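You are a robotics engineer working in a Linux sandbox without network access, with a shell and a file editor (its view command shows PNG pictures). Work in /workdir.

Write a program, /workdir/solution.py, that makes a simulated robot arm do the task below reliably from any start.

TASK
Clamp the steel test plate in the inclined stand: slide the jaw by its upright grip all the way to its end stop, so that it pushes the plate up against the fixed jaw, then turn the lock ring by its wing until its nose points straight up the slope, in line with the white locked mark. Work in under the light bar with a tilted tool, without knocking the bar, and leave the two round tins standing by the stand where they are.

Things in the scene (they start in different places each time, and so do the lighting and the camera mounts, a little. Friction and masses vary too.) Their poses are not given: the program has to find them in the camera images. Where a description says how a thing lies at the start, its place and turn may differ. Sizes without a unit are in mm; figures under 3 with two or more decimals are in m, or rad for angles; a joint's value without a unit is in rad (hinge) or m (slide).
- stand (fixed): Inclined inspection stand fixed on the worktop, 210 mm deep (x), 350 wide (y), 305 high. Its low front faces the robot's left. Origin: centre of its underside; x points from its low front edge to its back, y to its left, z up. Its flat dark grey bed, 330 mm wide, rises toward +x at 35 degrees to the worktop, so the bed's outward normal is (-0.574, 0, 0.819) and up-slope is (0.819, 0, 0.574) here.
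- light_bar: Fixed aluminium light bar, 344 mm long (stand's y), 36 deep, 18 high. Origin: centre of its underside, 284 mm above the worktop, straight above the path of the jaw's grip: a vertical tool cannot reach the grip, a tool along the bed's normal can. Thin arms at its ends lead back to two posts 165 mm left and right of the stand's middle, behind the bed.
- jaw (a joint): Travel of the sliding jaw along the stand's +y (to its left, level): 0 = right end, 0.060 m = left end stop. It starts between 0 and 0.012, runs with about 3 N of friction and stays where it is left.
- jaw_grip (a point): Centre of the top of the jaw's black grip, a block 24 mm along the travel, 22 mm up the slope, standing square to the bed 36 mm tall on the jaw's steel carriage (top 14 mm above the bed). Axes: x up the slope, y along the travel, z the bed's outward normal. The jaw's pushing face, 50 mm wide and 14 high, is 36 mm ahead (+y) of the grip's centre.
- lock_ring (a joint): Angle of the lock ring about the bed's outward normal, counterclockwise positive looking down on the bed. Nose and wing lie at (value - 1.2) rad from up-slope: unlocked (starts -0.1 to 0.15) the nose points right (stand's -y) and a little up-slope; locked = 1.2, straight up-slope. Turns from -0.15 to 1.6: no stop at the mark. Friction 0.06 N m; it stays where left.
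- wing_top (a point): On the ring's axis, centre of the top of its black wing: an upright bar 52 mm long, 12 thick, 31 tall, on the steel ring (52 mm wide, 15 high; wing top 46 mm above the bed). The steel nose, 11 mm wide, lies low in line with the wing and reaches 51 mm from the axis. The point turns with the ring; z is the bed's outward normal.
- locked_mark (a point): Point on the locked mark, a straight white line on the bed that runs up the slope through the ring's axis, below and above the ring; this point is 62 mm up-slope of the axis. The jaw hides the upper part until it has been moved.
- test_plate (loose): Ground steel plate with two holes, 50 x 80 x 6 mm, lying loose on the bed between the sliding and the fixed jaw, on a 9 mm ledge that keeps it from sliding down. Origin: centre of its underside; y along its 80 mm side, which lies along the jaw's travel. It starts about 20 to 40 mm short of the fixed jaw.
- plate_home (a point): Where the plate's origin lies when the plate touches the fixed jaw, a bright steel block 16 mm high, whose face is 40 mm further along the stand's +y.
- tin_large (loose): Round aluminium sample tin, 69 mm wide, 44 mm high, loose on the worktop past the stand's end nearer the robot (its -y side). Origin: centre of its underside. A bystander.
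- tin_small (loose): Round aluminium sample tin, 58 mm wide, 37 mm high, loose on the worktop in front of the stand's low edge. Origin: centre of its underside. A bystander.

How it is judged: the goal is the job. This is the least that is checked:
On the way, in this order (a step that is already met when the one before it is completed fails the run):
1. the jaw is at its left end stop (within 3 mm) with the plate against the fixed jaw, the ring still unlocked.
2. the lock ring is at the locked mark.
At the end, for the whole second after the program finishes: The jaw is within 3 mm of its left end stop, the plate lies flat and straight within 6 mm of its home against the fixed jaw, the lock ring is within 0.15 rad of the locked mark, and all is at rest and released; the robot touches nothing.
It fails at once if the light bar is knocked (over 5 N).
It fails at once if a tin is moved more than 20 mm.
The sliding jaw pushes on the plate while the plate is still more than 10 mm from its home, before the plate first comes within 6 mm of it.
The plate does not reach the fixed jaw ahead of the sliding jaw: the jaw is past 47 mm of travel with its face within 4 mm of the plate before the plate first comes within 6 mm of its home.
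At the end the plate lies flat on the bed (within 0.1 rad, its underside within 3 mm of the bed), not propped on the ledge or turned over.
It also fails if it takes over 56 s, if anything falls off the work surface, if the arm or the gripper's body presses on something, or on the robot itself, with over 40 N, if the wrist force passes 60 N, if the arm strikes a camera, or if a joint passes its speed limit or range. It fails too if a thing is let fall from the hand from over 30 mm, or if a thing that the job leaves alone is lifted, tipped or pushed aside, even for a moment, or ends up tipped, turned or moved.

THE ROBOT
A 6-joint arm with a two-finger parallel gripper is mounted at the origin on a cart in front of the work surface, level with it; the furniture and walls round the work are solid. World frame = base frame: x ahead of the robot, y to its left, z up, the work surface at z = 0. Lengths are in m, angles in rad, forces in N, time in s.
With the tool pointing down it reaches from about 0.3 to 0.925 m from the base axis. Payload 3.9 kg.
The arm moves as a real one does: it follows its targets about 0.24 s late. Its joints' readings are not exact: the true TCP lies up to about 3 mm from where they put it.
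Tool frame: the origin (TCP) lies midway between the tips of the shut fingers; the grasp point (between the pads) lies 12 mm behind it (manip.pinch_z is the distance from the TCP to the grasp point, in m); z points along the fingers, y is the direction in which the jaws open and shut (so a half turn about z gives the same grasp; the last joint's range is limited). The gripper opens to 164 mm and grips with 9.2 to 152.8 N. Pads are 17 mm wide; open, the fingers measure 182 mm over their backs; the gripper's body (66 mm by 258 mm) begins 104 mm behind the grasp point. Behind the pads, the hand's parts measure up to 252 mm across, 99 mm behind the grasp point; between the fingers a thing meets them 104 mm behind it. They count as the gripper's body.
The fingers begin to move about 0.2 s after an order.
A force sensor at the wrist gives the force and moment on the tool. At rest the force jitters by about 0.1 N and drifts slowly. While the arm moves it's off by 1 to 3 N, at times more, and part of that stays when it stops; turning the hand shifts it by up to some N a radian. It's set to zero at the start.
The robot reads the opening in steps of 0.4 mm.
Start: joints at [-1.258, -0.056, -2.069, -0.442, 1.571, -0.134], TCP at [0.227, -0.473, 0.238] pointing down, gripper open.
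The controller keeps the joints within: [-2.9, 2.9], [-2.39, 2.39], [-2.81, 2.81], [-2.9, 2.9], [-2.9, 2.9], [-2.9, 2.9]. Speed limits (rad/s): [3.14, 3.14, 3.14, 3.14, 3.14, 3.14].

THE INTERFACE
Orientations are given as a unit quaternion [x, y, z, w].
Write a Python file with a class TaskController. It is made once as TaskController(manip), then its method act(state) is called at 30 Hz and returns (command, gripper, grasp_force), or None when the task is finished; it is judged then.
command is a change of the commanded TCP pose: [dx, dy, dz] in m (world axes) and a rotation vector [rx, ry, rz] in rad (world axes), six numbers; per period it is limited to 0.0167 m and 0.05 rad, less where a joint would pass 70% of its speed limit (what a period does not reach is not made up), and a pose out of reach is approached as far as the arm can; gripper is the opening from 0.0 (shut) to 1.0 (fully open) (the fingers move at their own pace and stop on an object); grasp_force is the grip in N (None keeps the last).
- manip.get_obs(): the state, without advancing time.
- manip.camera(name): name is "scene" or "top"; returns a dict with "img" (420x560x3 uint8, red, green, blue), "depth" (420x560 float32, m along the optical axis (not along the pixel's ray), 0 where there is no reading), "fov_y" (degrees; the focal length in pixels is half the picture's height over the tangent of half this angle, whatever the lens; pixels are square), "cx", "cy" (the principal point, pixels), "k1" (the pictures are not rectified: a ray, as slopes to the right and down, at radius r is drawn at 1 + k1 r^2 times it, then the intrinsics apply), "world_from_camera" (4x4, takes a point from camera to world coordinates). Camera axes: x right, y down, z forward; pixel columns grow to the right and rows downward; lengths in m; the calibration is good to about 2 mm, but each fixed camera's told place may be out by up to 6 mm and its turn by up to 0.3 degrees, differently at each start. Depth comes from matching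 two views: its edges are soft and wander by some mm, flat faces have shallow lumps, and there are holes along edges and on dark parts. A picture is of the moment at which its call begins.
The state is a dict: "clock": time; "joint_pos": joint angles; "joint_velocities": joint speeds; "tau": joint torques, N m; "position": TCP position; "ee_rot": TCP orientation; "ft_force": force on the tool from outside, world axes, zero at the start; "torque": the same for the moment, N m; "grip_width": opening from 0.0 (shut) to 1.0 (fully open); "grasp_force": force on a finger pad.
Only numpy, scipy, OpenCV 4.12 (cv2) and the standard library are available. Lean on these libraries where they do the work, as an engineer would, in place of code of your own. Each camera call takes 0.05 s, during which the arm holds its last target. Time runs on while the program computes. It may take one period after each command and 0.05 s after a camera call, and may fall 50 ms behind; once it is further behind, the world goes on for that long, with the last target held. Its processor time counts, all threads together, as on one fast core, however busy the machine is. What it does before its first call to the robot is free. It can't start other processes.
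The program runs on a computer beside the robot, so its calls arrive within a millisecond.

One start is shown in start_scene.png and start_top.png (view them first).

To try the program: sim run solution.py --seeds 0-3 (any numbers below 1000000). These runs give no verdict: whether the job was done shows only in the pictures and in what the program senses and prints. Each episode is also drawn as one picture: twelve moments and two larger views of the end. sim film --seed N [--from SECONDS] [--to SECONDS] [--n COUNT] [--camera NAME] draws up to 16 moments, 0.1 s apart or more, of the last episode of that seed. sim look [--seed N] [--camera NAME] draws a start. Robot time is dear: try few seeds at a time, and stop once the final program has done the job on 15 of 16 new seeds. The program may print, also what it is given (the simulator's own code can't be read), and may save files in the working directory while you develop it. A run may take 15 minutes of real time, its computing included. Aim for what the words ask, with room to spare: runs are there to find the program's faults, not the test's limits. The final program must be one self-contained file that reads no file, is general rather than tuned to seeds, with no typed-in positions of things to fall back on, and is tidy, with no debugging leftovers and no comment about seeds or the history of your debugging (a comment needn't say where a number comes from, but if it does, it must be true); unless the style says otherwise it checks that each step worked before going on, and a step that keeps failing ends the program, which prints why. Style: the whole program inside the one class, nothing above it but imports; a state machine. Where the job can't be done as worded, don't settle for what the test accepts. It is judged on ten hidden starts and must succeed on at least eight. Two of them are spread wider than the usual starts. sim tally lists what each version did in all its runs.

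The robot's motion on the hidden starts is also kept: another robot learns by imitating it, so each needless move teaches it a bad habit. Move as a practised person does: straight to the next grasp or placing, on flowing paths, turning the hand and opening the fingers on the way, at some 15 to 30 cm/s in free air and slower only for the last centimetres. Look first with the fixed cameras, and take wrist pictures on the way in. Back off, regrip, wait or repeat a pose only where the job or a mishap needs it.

View /workdir/start_scene.png

View /workdir/start_top.png

```bash
cd /workdir; ls -la; sim --help; nproc; python -V
```

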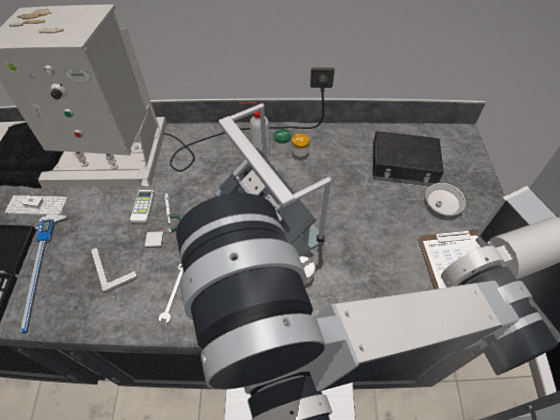

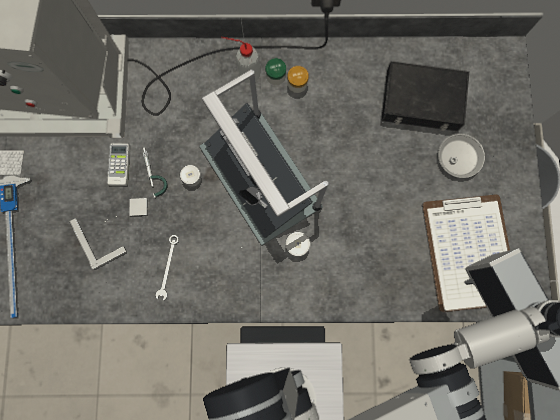

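```text
total 720
drwxr-xr-x  3 agent agent   4096 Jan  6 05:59 .
drwxr-xr-x 23 root  root    4096 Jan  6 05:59 ..
drwxr-xr-x  2 agent agent   4096 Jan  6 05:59 pics
-rw-r--r--  1 agent agent 390950 Jan  1  1970 start_scene.png
-rw-r--r--  1 agent agent 330259 Jan  1  1970 start_top.png
usage: sim [-h] {run,look,film,tally} ...

positional arguments:
  {run,look,film,tally}

options:
  -h, --help            show this help message and exit
4
Python 3.13.15
```

```bash
cd /workdir; sim run -h; sim look -h; sim film -h; mkdir -p data; cat > dump.py <<'E'
import numpy as np, pickle, time, os
class TaskController:
    def __init__(s, manip): s.m=manip
    def act(s, st):
        d={'st':st,'top':[s.m.camera('top') for _ in range(3)],'scene':[s.m.camera('scene') for _ in range(2)]}
        n=len(os.listdir('/workdir/data'))
        pickle.dump(d,open(f'/workdir/data/d{n}_{os.getpid()}.pkl','wb'))
        print(n,os.getpid(),st, s.m.pinch_z,[a for a in dir(s.m) if a[0]!='_'])
        for k in ('top','scene'): print({a:b for a,b in d[k][0].items() if a not in('img','depth')})
        return None
E
sim run dump.py --seeds 0-3; ls data pics
```

```text
usage: sim run [-h] [--seeds SEEDS] [--film] program

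positional arguments:
  program

options:
  -h, --help     show this help message and exit
  --seeds SEEDS
  --film
usage: sim look [-h] [--seed SEED] [--camera CAMERA]

options:
  -h, --help       show this help message and exit
  --seed SEED
  --camera CAMERA
usage: sim film [-h] [--seed SEED] [--from START] [--to STOP] [--n N]
                [--camera CAMERA]

options:
  -h, --help       show this help message and exit
  --seed SEED
  --from START
  --to STOP
  --n N
  --camera CAMERA
seed 0: ran (1.55 s)
  peaks (forces smoothed over 0.04 s; joint_speed as a share of its limit): {'wrist_N': 0.04, 'joint_speed': 0.0}
  printed:
    0 873 {'clock': 0.0, 'joint_pos': array([-1.25822721, -0.05624463, -2.06890854, -0.44136348,  1.57079861,
           -0.1342714 ]), 'joint_velocities': array([ 5.62726944e-04, -8.72462275e-04, -1.28287317e-03, -1.02404500e-03,
           -1.05897918e-03,  3.62945528e-05]), 'tau': array([ 1.10159727e-02, -3.10477803e+01,  3.32615302e+01, -7.82109828e+00,
            6.12253269e-03,  5.70027268e-03]), 'position': array([ 0.22677783, -0.47335599,  0.23836855]), 'ee_rot': array([ 8.46202791e-01, -5.32860932e-01, -1.92653867e-04, -1.62529491e-04]), 'ft_force': array([0., 0., 0.]), 'torque': array([-5.19305724e-05, -7.30679744e-04,  4.41995776e-04]), 'grasp_force': 0.0, 'grip_width': 0.9994879921979763} 0.0115 ['MotionError', 'camera', 'get_obs', 'pinch_z']
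    {'fov_y': 43.95565398116687, 'cx': 280.72575218640867, 'cy': 209.45834585888403, 'k1': 0.020519771771140866, 'world_from_camera': array([[ 0.00259205, -0.98373757,  0.1795931 ,  0.27498068],
           [-0.99999396, -0.00296547, -0.00181085,  0.0286951 ],
           [ 0.00231398, -0.17958732, -0.98373932,  1.47176433],
           [ 0.        ,  0.        ,  0.        ,  1.        ]])}
    {'fov_y': 56.112284147953716, 'cx': 282.88968843711433, 'cy': 210.09932018806805, 'k1': -0.10951038888581631, 'world_from_camera': array([[-0.01620566, -0.84078335,  0.54112912, -0.08107622],
           [-0.99968672,  0.02394936,  0.00727302, -0.01188235],
           [-0.01907473, -0.54084173, -0.84090806,  1.04826158],
           [ 0.        ,  0.        ,  0.        ,  1.        ]])}
seed 1: ran (1.55 s)
  peaks (forces smoothed over 0.04 s; joint_speed as a share of its limit): {'wrist_N': 0.04, 'joint_speed': 0.0}
  printed:
    2 874 {'clock': 0.0, 'joint_pos': array([-1.25819393, -0.05621413, -2.06895496, -0.44139661,  1.57080802,
           -0.13418336]), 'joint_velocities': array([-0.00029368, -0.00026876, -0.00110022, -0.00056016,  0.00132413,
            0.00111688]), 'tau': array([ 1.40825995e-02, -3.10663242e+01,  3.32685293e+01, -7.81899817e+00,
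            2.17493805e-02,  1.32126697e-02]), 'position': array([ 0.22679257, -0.47333596,  0.23833481]), 'ee_rot': array([ 8.46188198e-01, -5.32884095e-01, -2.06448155e-04, -1.80165424e-04]), 'ft_force': array([0., 0., 0.]), 'torque': array([0.00846899, 0.00564567, 0.00319121]), 'grasp_force': 0.0, 'grip_width': 0.9994879921979763} 0.0115 ['MotionError', 'camera', 'get_obs', 'pinch_z']
    {'fov_y': 43.95565398116687, 'cx': 280.72575218640867, 'cy': 209.45834585888403, 'k1': 0.020519771771140866, 'world_from_camera': array([[-0.01909039, -0.98766827,  0.15539289,  0.27475691],
           [-0.99981086,  0.01828092, -0.0066367 ,  0.01800451],
           [ 0.00371413, -0.15549019, -0.98783045,  1.46728058],
           [ 0.        ,  0.        ,  0.        ,  1.        ]])}
    {'fov_y': 56.112284147953716, 'cx': 282.88968843711433, 'cy': 210.09932018806805, 'k1': -0.10951038888581631, 'world_from_camera': array([[ 0.02475504, -0.83132062,  0.55524158, -0.06490512],
           [-0.99968331, -0.01807138,  0.01751325,  0.00650249],
           [-0.00452514, -0.55549928, -0.83150471,  1.05093073],
           [ 0.        ,  0.        ,  0.        ,  1.        ]])}
seed 2: ran (1.55 s)
  peaks (forces smoothed over 0.04 s; joint_speed as a share of its limit): {'wrist_N': 0.04, 'joint_speed': 0.0}
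  printed:
    3 877 {'clock': 0.0, 'joint_pos': array([-1.25814913, -0.05621299, -2.06893355, -0.44136658,  1.57077181,
           -0.13415666]), 'joint_velocities': array([-4.48115915e-04, -1.04197124e-03,  7.44865038e-04, -6.17905658e-05,
            7.24053179e-04, -8.74331772e-04]), 'tau': array([ 1.10667746e-02, -3.10787896e+01,  3.32609775e+01, -7.82138020e+00,
            7.40570652e-03, -1.01428948e-02]), 'position': array([ 0.22680343, -0.47332975,  0.23833918]), 'ee_rot': array([ 8.46193021e-01, -5.32876434e-01, -2.21808970e-04, -1.69394559e-04]), 'ft_force': array([0., 0., 0.]), 'torque': array([-0.00013001,  0.00123036,  0.00092781]), 'grasp_force': 0.0, 'grip_width': 0.9994879921979763} 0.0115 ['MotionError', 'camera', 'get_obs', 'pinch_z']
    {'fov_y': 43.95565398116687, 'cx': 280.72575218640867, 'cy': 209.45834585888403, 'k1': 0.020519771771140866, 'world_from_camera': array([[-0.02903148, -0.98413104,  0.17505216,  0.26102883],
           [-0.99954695,  0.02997334,  0.00273842,  0.01047994],
           [-0.00794187, -0.17489336, -0.98455535,  1.49614955],
           [ 0.        ,  0.        ,  0.        ,  1.        ]])}
    {'fov_y': 56.112284147953716, 'cx': 282.88968843711433, 'cy': 210.09932018806805, 'k1': -0.10951038888581631, 'world_from_camera': array([[ 0.01534419, -0.83733763,  0.54647072, -0.08574118],
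           [-0.99988127, -0.01207713,  0.00957002, -0.01218232],
           [-0.00141354, -0.54655268, -0.83742353,  1.05685375],
           [ 0.        ,  0.        ,  0.        ,  1.        ]])}
seed 3: ran (1.55 s)
  peaks (forces smoothed over 0.04 s; joint_speed as a share of its limit): {'wrist_N': 0.04, 'joint_speed': 0.0}
  printed:
    1 880 {'clock': 0.0, 'joint_pos': array([-1.25818141, -0.05621898, -2.06896679, -0.44137037,  1.57085281,
           -0.1342009 ]), 'joint_velocities': array([-6.52067043e-04,  1.31704877e-04,  9.28569643e-05,  1.84732334e-04,
           -2.71004075e-04, -5.83504150e-04]), 'tau': array([-7.69157042e-04, -3.10997327e+01,  3.32577916e+01, -7.80551487e+00,
            1.40789101e-02, -1.98428808e-03]), 'position': array([ 0.22680743, -0.4733163 ,  0.23832505]), 'ee_rot': array([ 8.46196198e-01, -5.32871382e-01, -2.04832862e-04, -2.08006472e-04]), 'ft_force': array([0., 0., 0.]), 'torque': array([-0.00666717,  0.00104426,  0.00508255]), 'grasp_force': 0.0, 'grip_width': 0.9994879921979763} 0.0115 ['MotionError', 'camera', 'get_obs', 'pinch_z']
    {'fov_y': 43.95565398116687, 'cx': 280.72575218640867, 'cy': 209.45834585888403, 'k1': 0.020519771771140866, 'world_from_camera': array([[-0.01234822, -0.98663665,  0.16246738,  0.27627914],
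           [-0.99991227,  0.01296294,  0.00272408,  0.01005382],
           [-0.00479374, -0.16241948, -0.98671016,  1.49106646],
           [ 0.        ,  0.        ,  0.        ,  1.        ]])}
    {'fov_y': 56.112284147953716, 'cx': 282.88968843711433, 'cy': 210.09932018806805, 'k1': -0.10951038888581631, 'world_from_camera': array([[ 6.50411825e-02, -8.34708223e-01,  5.46838026e-01,
            -7.61881951e-02],
           [-9.97760005e-01, -6.29879340e-02,  2.25275923e-02,
            -5.06189439e-04],
           [ 1.56402309e-02, -5.47078333e-01, -8.36935290e-01,
             1.06111775e+00],
           [ 0.00000000e+00,  0.00000000e+00,  0.00000000e+00,
             1.00000000e+00]])}
4 run
data:
d0_873.pkl
d1_880.pkl
d2_874.pkl
d3_877.pkl

pics:
```

```bash
cd /workdir; mv data/d0_873.pkl data/s0.pkl; mv data/d2_874.pkl data/s1.pkl; mv data/d3_877.pkl data/s2.pkl; mv data/d1_880.pkl data/s3.pkl
cat > v.py <<'E'
import pickle,cv2,numpy as np
rows=[]
for s in range(4):
    d=pickle.load(open(f'data/s{s}.pkl','rb'))
    t=d['top'][0]; 
    a=t['img'][60:280,160:380,::-1]; z=t['depth'][60:280,160:380]
    zc=cv2.applyColorMap(np.clip((1.55-z)/0.4*255,0,255).astype(np.uint8),cv2.COLORMAP_TURBO); zc[z==0]=0
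    b=d['scene'][0]['img'][80:300,160:380,::-1]
    rows.append(cv2.resize(np.hstack([a,zc,b]),None,fx=3,fy=3,interpolation=cv2.INTER_CUBIC))
cv2.imwrite('a.png',np.vstack(rows[:2]));cv2.imwrite('b.png',np.vstack(rows[2:]))
E
python v.py; python -c "import matplotlib; print('mpl')"; sim look --seed 0 --camera foo
```

View /workdir/a.png

View /workdir/b.png

```text
Traceback (most recent call last):
  File "<string>", line 1, in <module>
    import matplotlib; print('mpl')
    ^^^^^^^^^^^^^^^^^
ModuleNotFoundError: No module named 'matplotlib'
refused: cameras: scene, top
```

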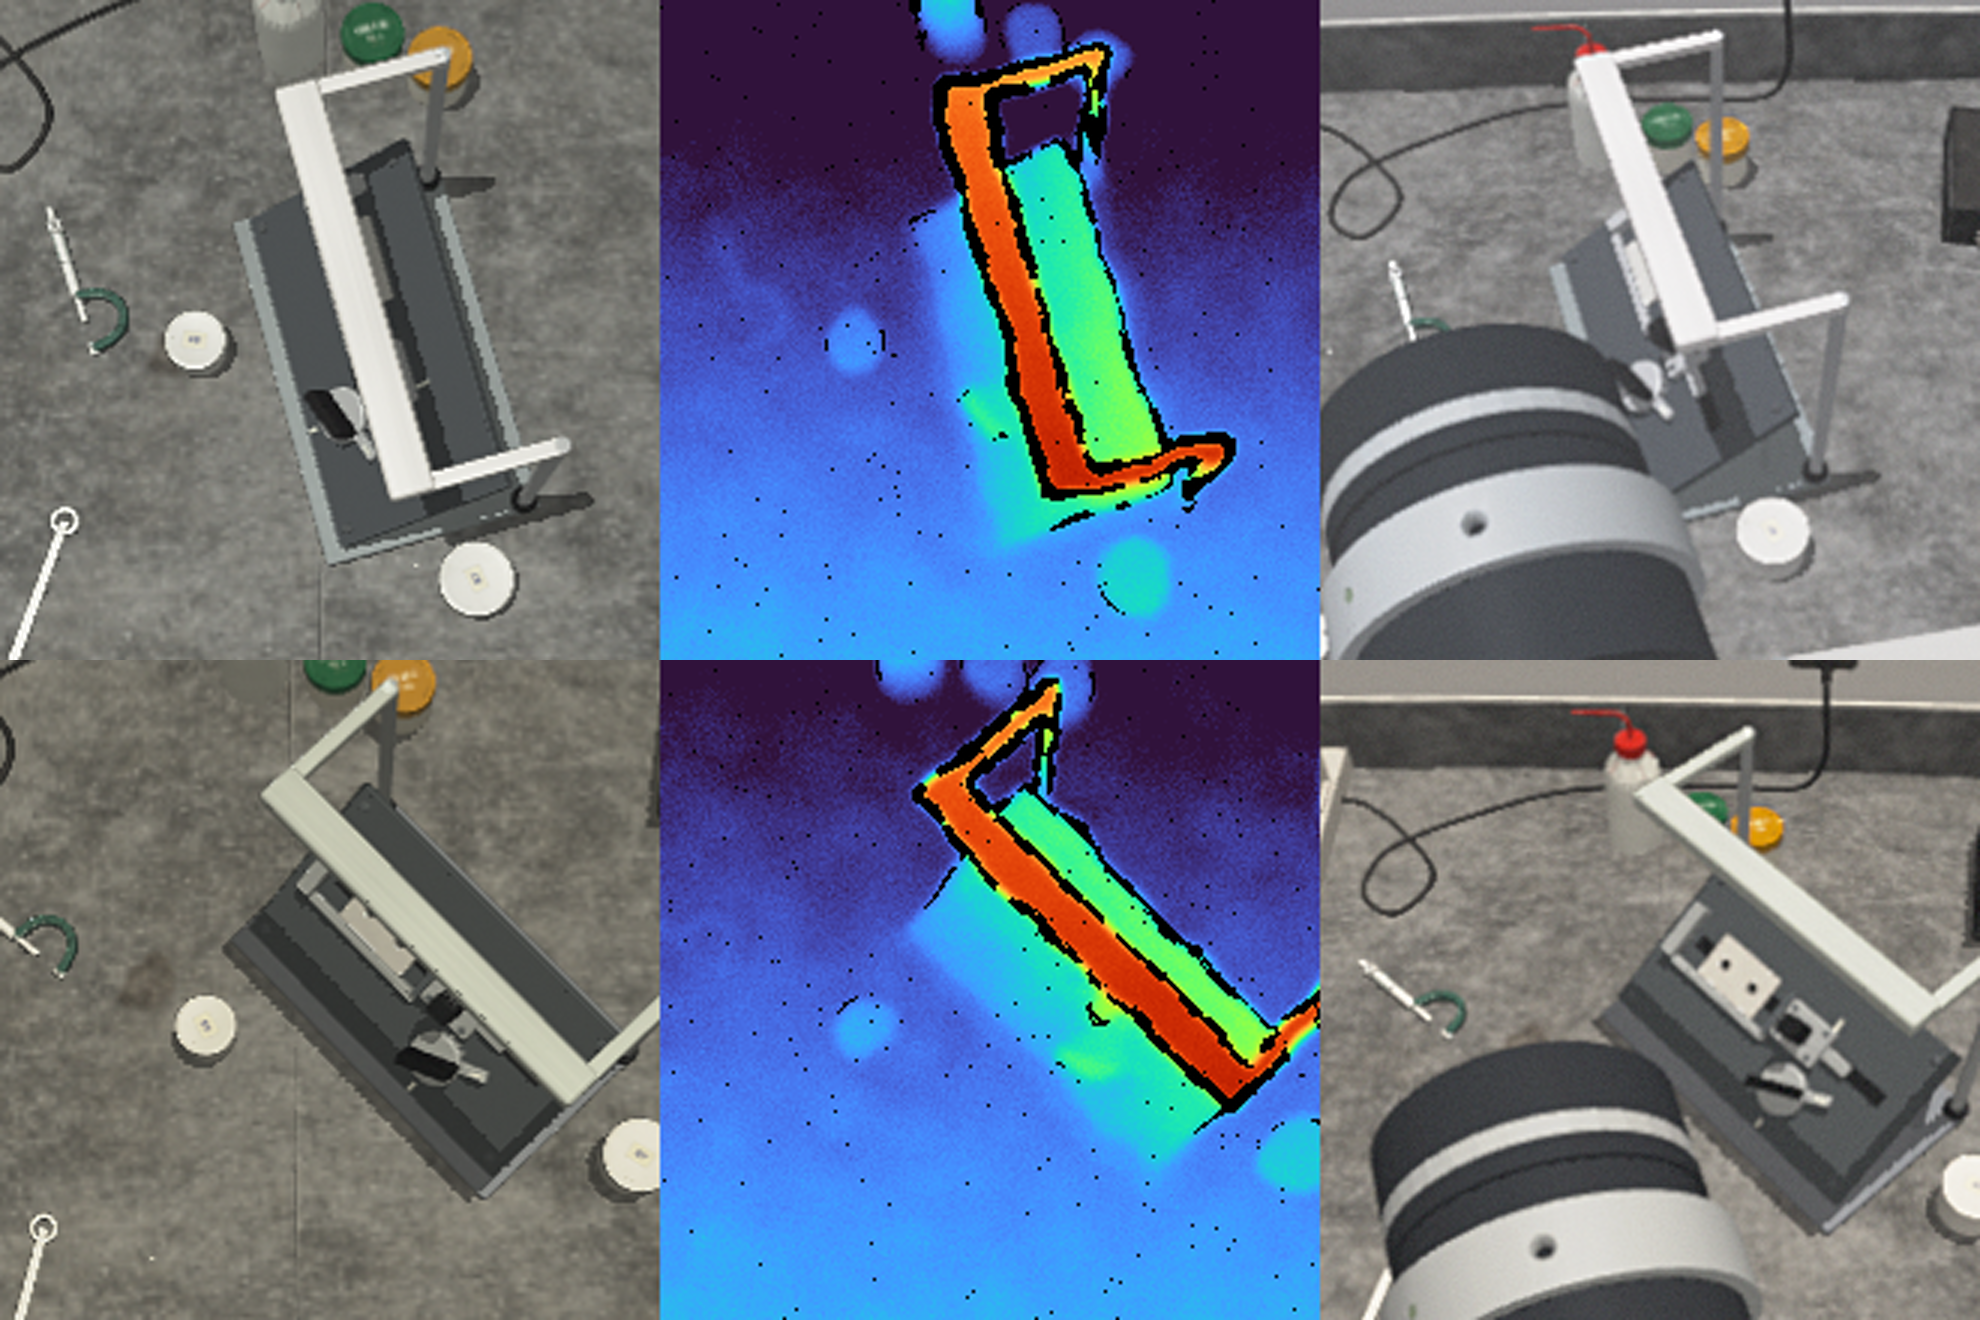

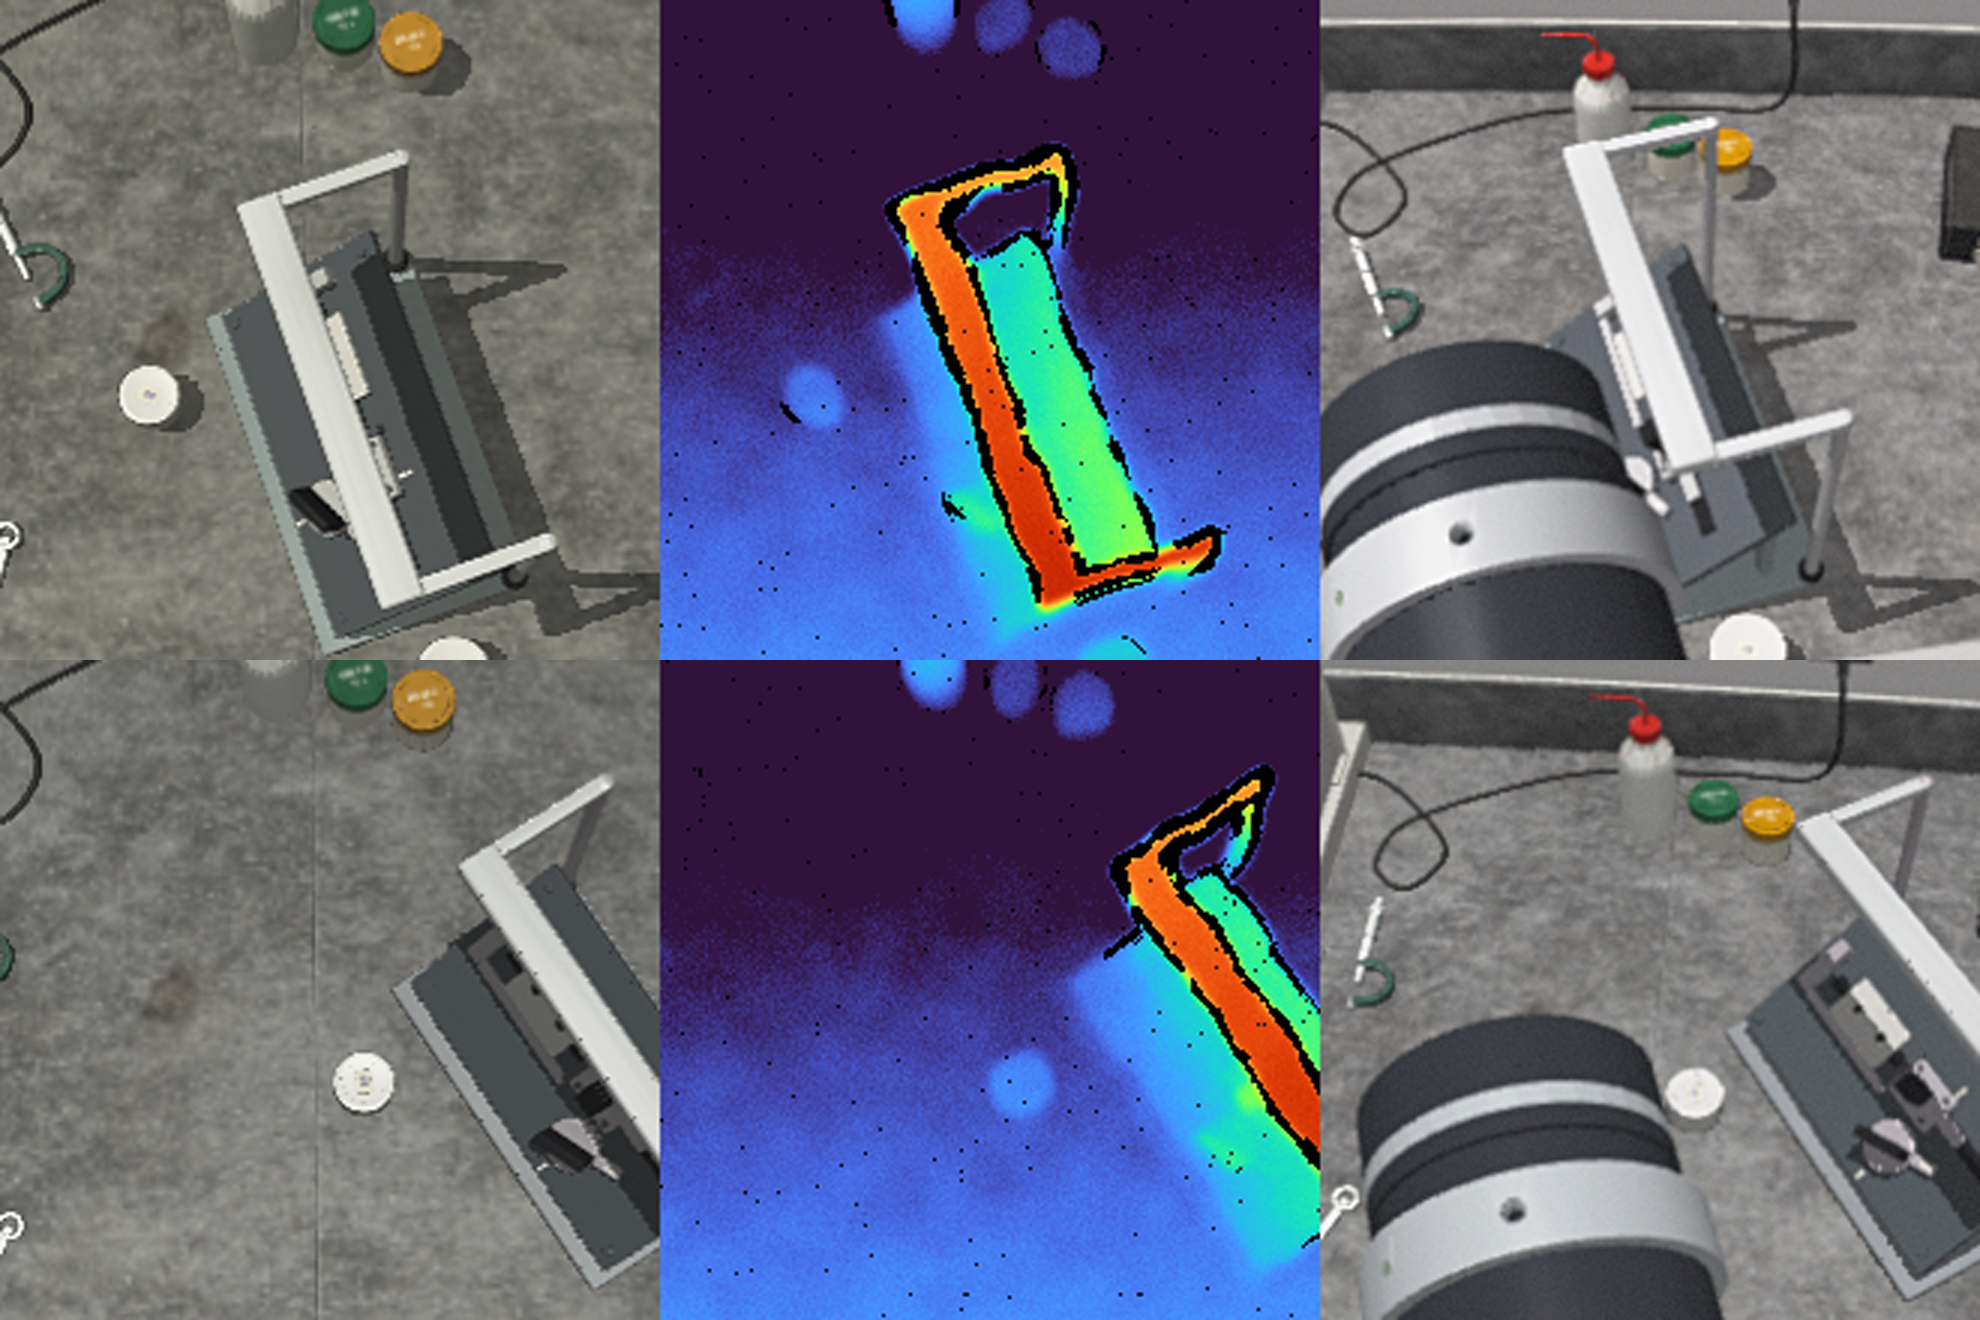

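```bash
cd /workdir; cat > lib.py <<'E'
import pickle,cv2,numpy as np
from scipy import ndimage as ni
def K(c):
    f=210/np.tan(np.radians(c['fov_y'])/2); return f
def cloud(c,depth=None):
    f=K(c); v,u=np.mgrid[0:420,0:560]
    xd=(u-c['cx'])/f; yd=(v-c['cy'])/f; x,y=xd,yd
    for _ in range(8):
        s=1+c['k1']*(x*x+y*y); x,y=xd/s,yd/s
    z=c['depth'] if depth is None else depth
    P=np.stack([x*z,y*z,z],-1); T=c['world_from_camera']
    P=P@T[:3,:3].T+T[:3,3]; P[z==0]=np.nan
    return P
def proj(c,P):
    T=c['world_from_camera']; q=(P-T[:3,3])@T[:3,:3]; x=q[...,0]/q[...,2];y=q[...,1]/q[...,2]
    s=K(c)*(1+c['k1']*(x*x+y*y)); return np.stack([x*s+c['cx'],y*s+c['cy']],-1)
def samp(c,P,img=None):
    uv=proj(c,P).astype(np.float32); return cv2.remap(c['img'] if img is None else img,uv[...,0],uv[...,1],cv2.INTER_CUBIC)
def load(s): return pickle.load(open(f'data/s{s}.pkl','rb'))
def bar(c):
    P=cloud(c); m=(abs(P[...,2]-0.302)<0.012)&(P[...,0]>0.25)&(abs(P[...,1])<0.45)
    m=ni.binary_opening(m,iterations=2); l,n=ni.label(m); best=None
    for i in range(1,n+1):
        p=P[l==i]
        if len(p)<200: continue
        r=cv2.minAreaRect(p[:,:2].astype(np.float32))
        if 0.3<max(r[1])<0.37: best=p
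    p=best; mu=p.mean(0); w=np.linalg.svd(p[:,:2]-mu[:2],full_matrices=False)[2][0]; w*=np.sign(w[0])
    t=(p[:,:2]-mu[:2])@w; ctr=mu[:2]+w*(t.max()+t.min())/2
    return ctr,w,np.median(p[:,2]),t.max()-t.min()
E
cat > v.py <<'E'
from lib import *
rows=[]
for s in range(4):
    d=load(s); c=d['top'][0]; ctr,w,z,L=bar(c)
    print(s,ctr,np.degrees(np.arctan2(w[1],w[0])),z,L)
    ey=np.r_[w,0]; ex=np.array([w[1],-w[0],0]); ez=np.array([0,0,1.]); O=np.r_[ctr,0]
    a=np.radians(35); up=ex*np.cos(a)+ez*np.sin(a); n=-ex*np.sin(a)+ez*np.cos(a)
    ims=[]
    for k in('top','scene'):
        c=d[k][0]
        P=cloud(c); Q=(P-O)
        x=Q@ex;y=Q@ey;h=Q@n
        m=(abs(y)<0.15)&(abs(x)<0.08)&(Q[...,2]<0.2)&(Q[...,2]>0.03)
        h0=np.median(h[m]); 
        t=(abs(P[...,2])<0.012)&(np.hypot(x,y)<0.35)&(P[...,0]>0.3)
        A=np.c_[x[t],y[t],np.ones(t.sum())]; 
        b=(abs(x)<0.01)&(abs(y)<0.16)&(abs(P[...,2]-.302)<.02)
        print(k,'bed h',h0,'table',np.linalg.lstsq(A,P[t][:,2],rcond=None)[0],'bar',np.median(P[b][:,2]),np.std(P[b][:,2]))
        print('depth noise',np.median(abs(d[k][0]['depth']-d[k][1]['depth'])[m]),'img',np.std(d[k][0]['img'][m]*1.-d[k][1]['img'][m]))
        if k=='top':
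            Y,X=np.meshgrid(np.linspace(.2,-.2,801),np.linspace(.15,-.05,401))
            im=samp(c,O+X[...,None]*ex+Y[...,None]*ey+.302*ez); 
            cv2.rectangle(im,(400-344,300-36),(400+344,300+36),(255,0,0));ims.append(im)
    rows.append(ims[0])
cv2.imwrite('a.png',np.vstack([np.hstack(rows[:2]),np.hstack(rows[2:])])[...,::-1])
E
python v.py
```

View /workdir/a.png

```text
0 [0.62162261 0.0363    ] 15.857097980904685 0.30003483271468523 0.33214629563463993
top bed h 0.06354195556685704 table [-0.00233683 -0.00059217 -0.00114115] bar 0.3005227099883905 0.00343462105165697
depth noise 0.0037007332 img 0.8674495787844363
scene bed h 0.070144726230048 table [-0.00598982 -0.00389958  0.00507667] bar 0.30594286154319467 0.0029123017203117763
depth noise 0.0029922724 img 2.6075795562633663
1 [ 0.59521611 -0.03945836] 43.302722339507596 0.29721380579211654 0.33315208927068346
top bed h 0.061931348851894184 table [-0.00178084  0.00101363 -0.00362583] bar 0.2973426308691971 0.0035467277943790304
depth noise 0.0038092136 img 0.8941835537071305
scene bed h 0.057553371767111686 table [-0.00171061  0.00129225 -0.00129702] bar 0.2981451731399537 0.004036697926642889
depth noise 0.0025156736 img 2.890739492678623
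2 [0.52195344 0.04073829] 18.325934896039804 0.3040090052929443 0.3380300246886914
top bed h 0.06790353686955325 table [-0.00053862  0.00270078  0.00304144] bar 0.3046135675432833 0.0037604175545805094
depth noise 0.0038866997 img 0.8711665947222144
scene bed h 0.0650978060569841 table [-0.01417406 -0.00765442 -0.00255767] bar 0.29631865953992875 0.0034432415043897093
depth noise 0.002969861 img 2.778787854241546
3 [ 0.53279129 -0.16702594] 32.42739404632355 0.29994646438258477 0.33365309342978194
top bed h 0.06296951127614055 table [ 0.00416732 -0.00651784 -0.00064952] bar 0.3004523414837197 0.003873795426511324
depth noise 0.003705144 img 0.9242196232657505
scene bed h 0.0662480850101087 table [ 0.0066732  -0.00486643  0.00200599] bar 0.30113959969133947 0.00210550790618669
depth noise 0.0025202632 img 2.9895206954607914
```

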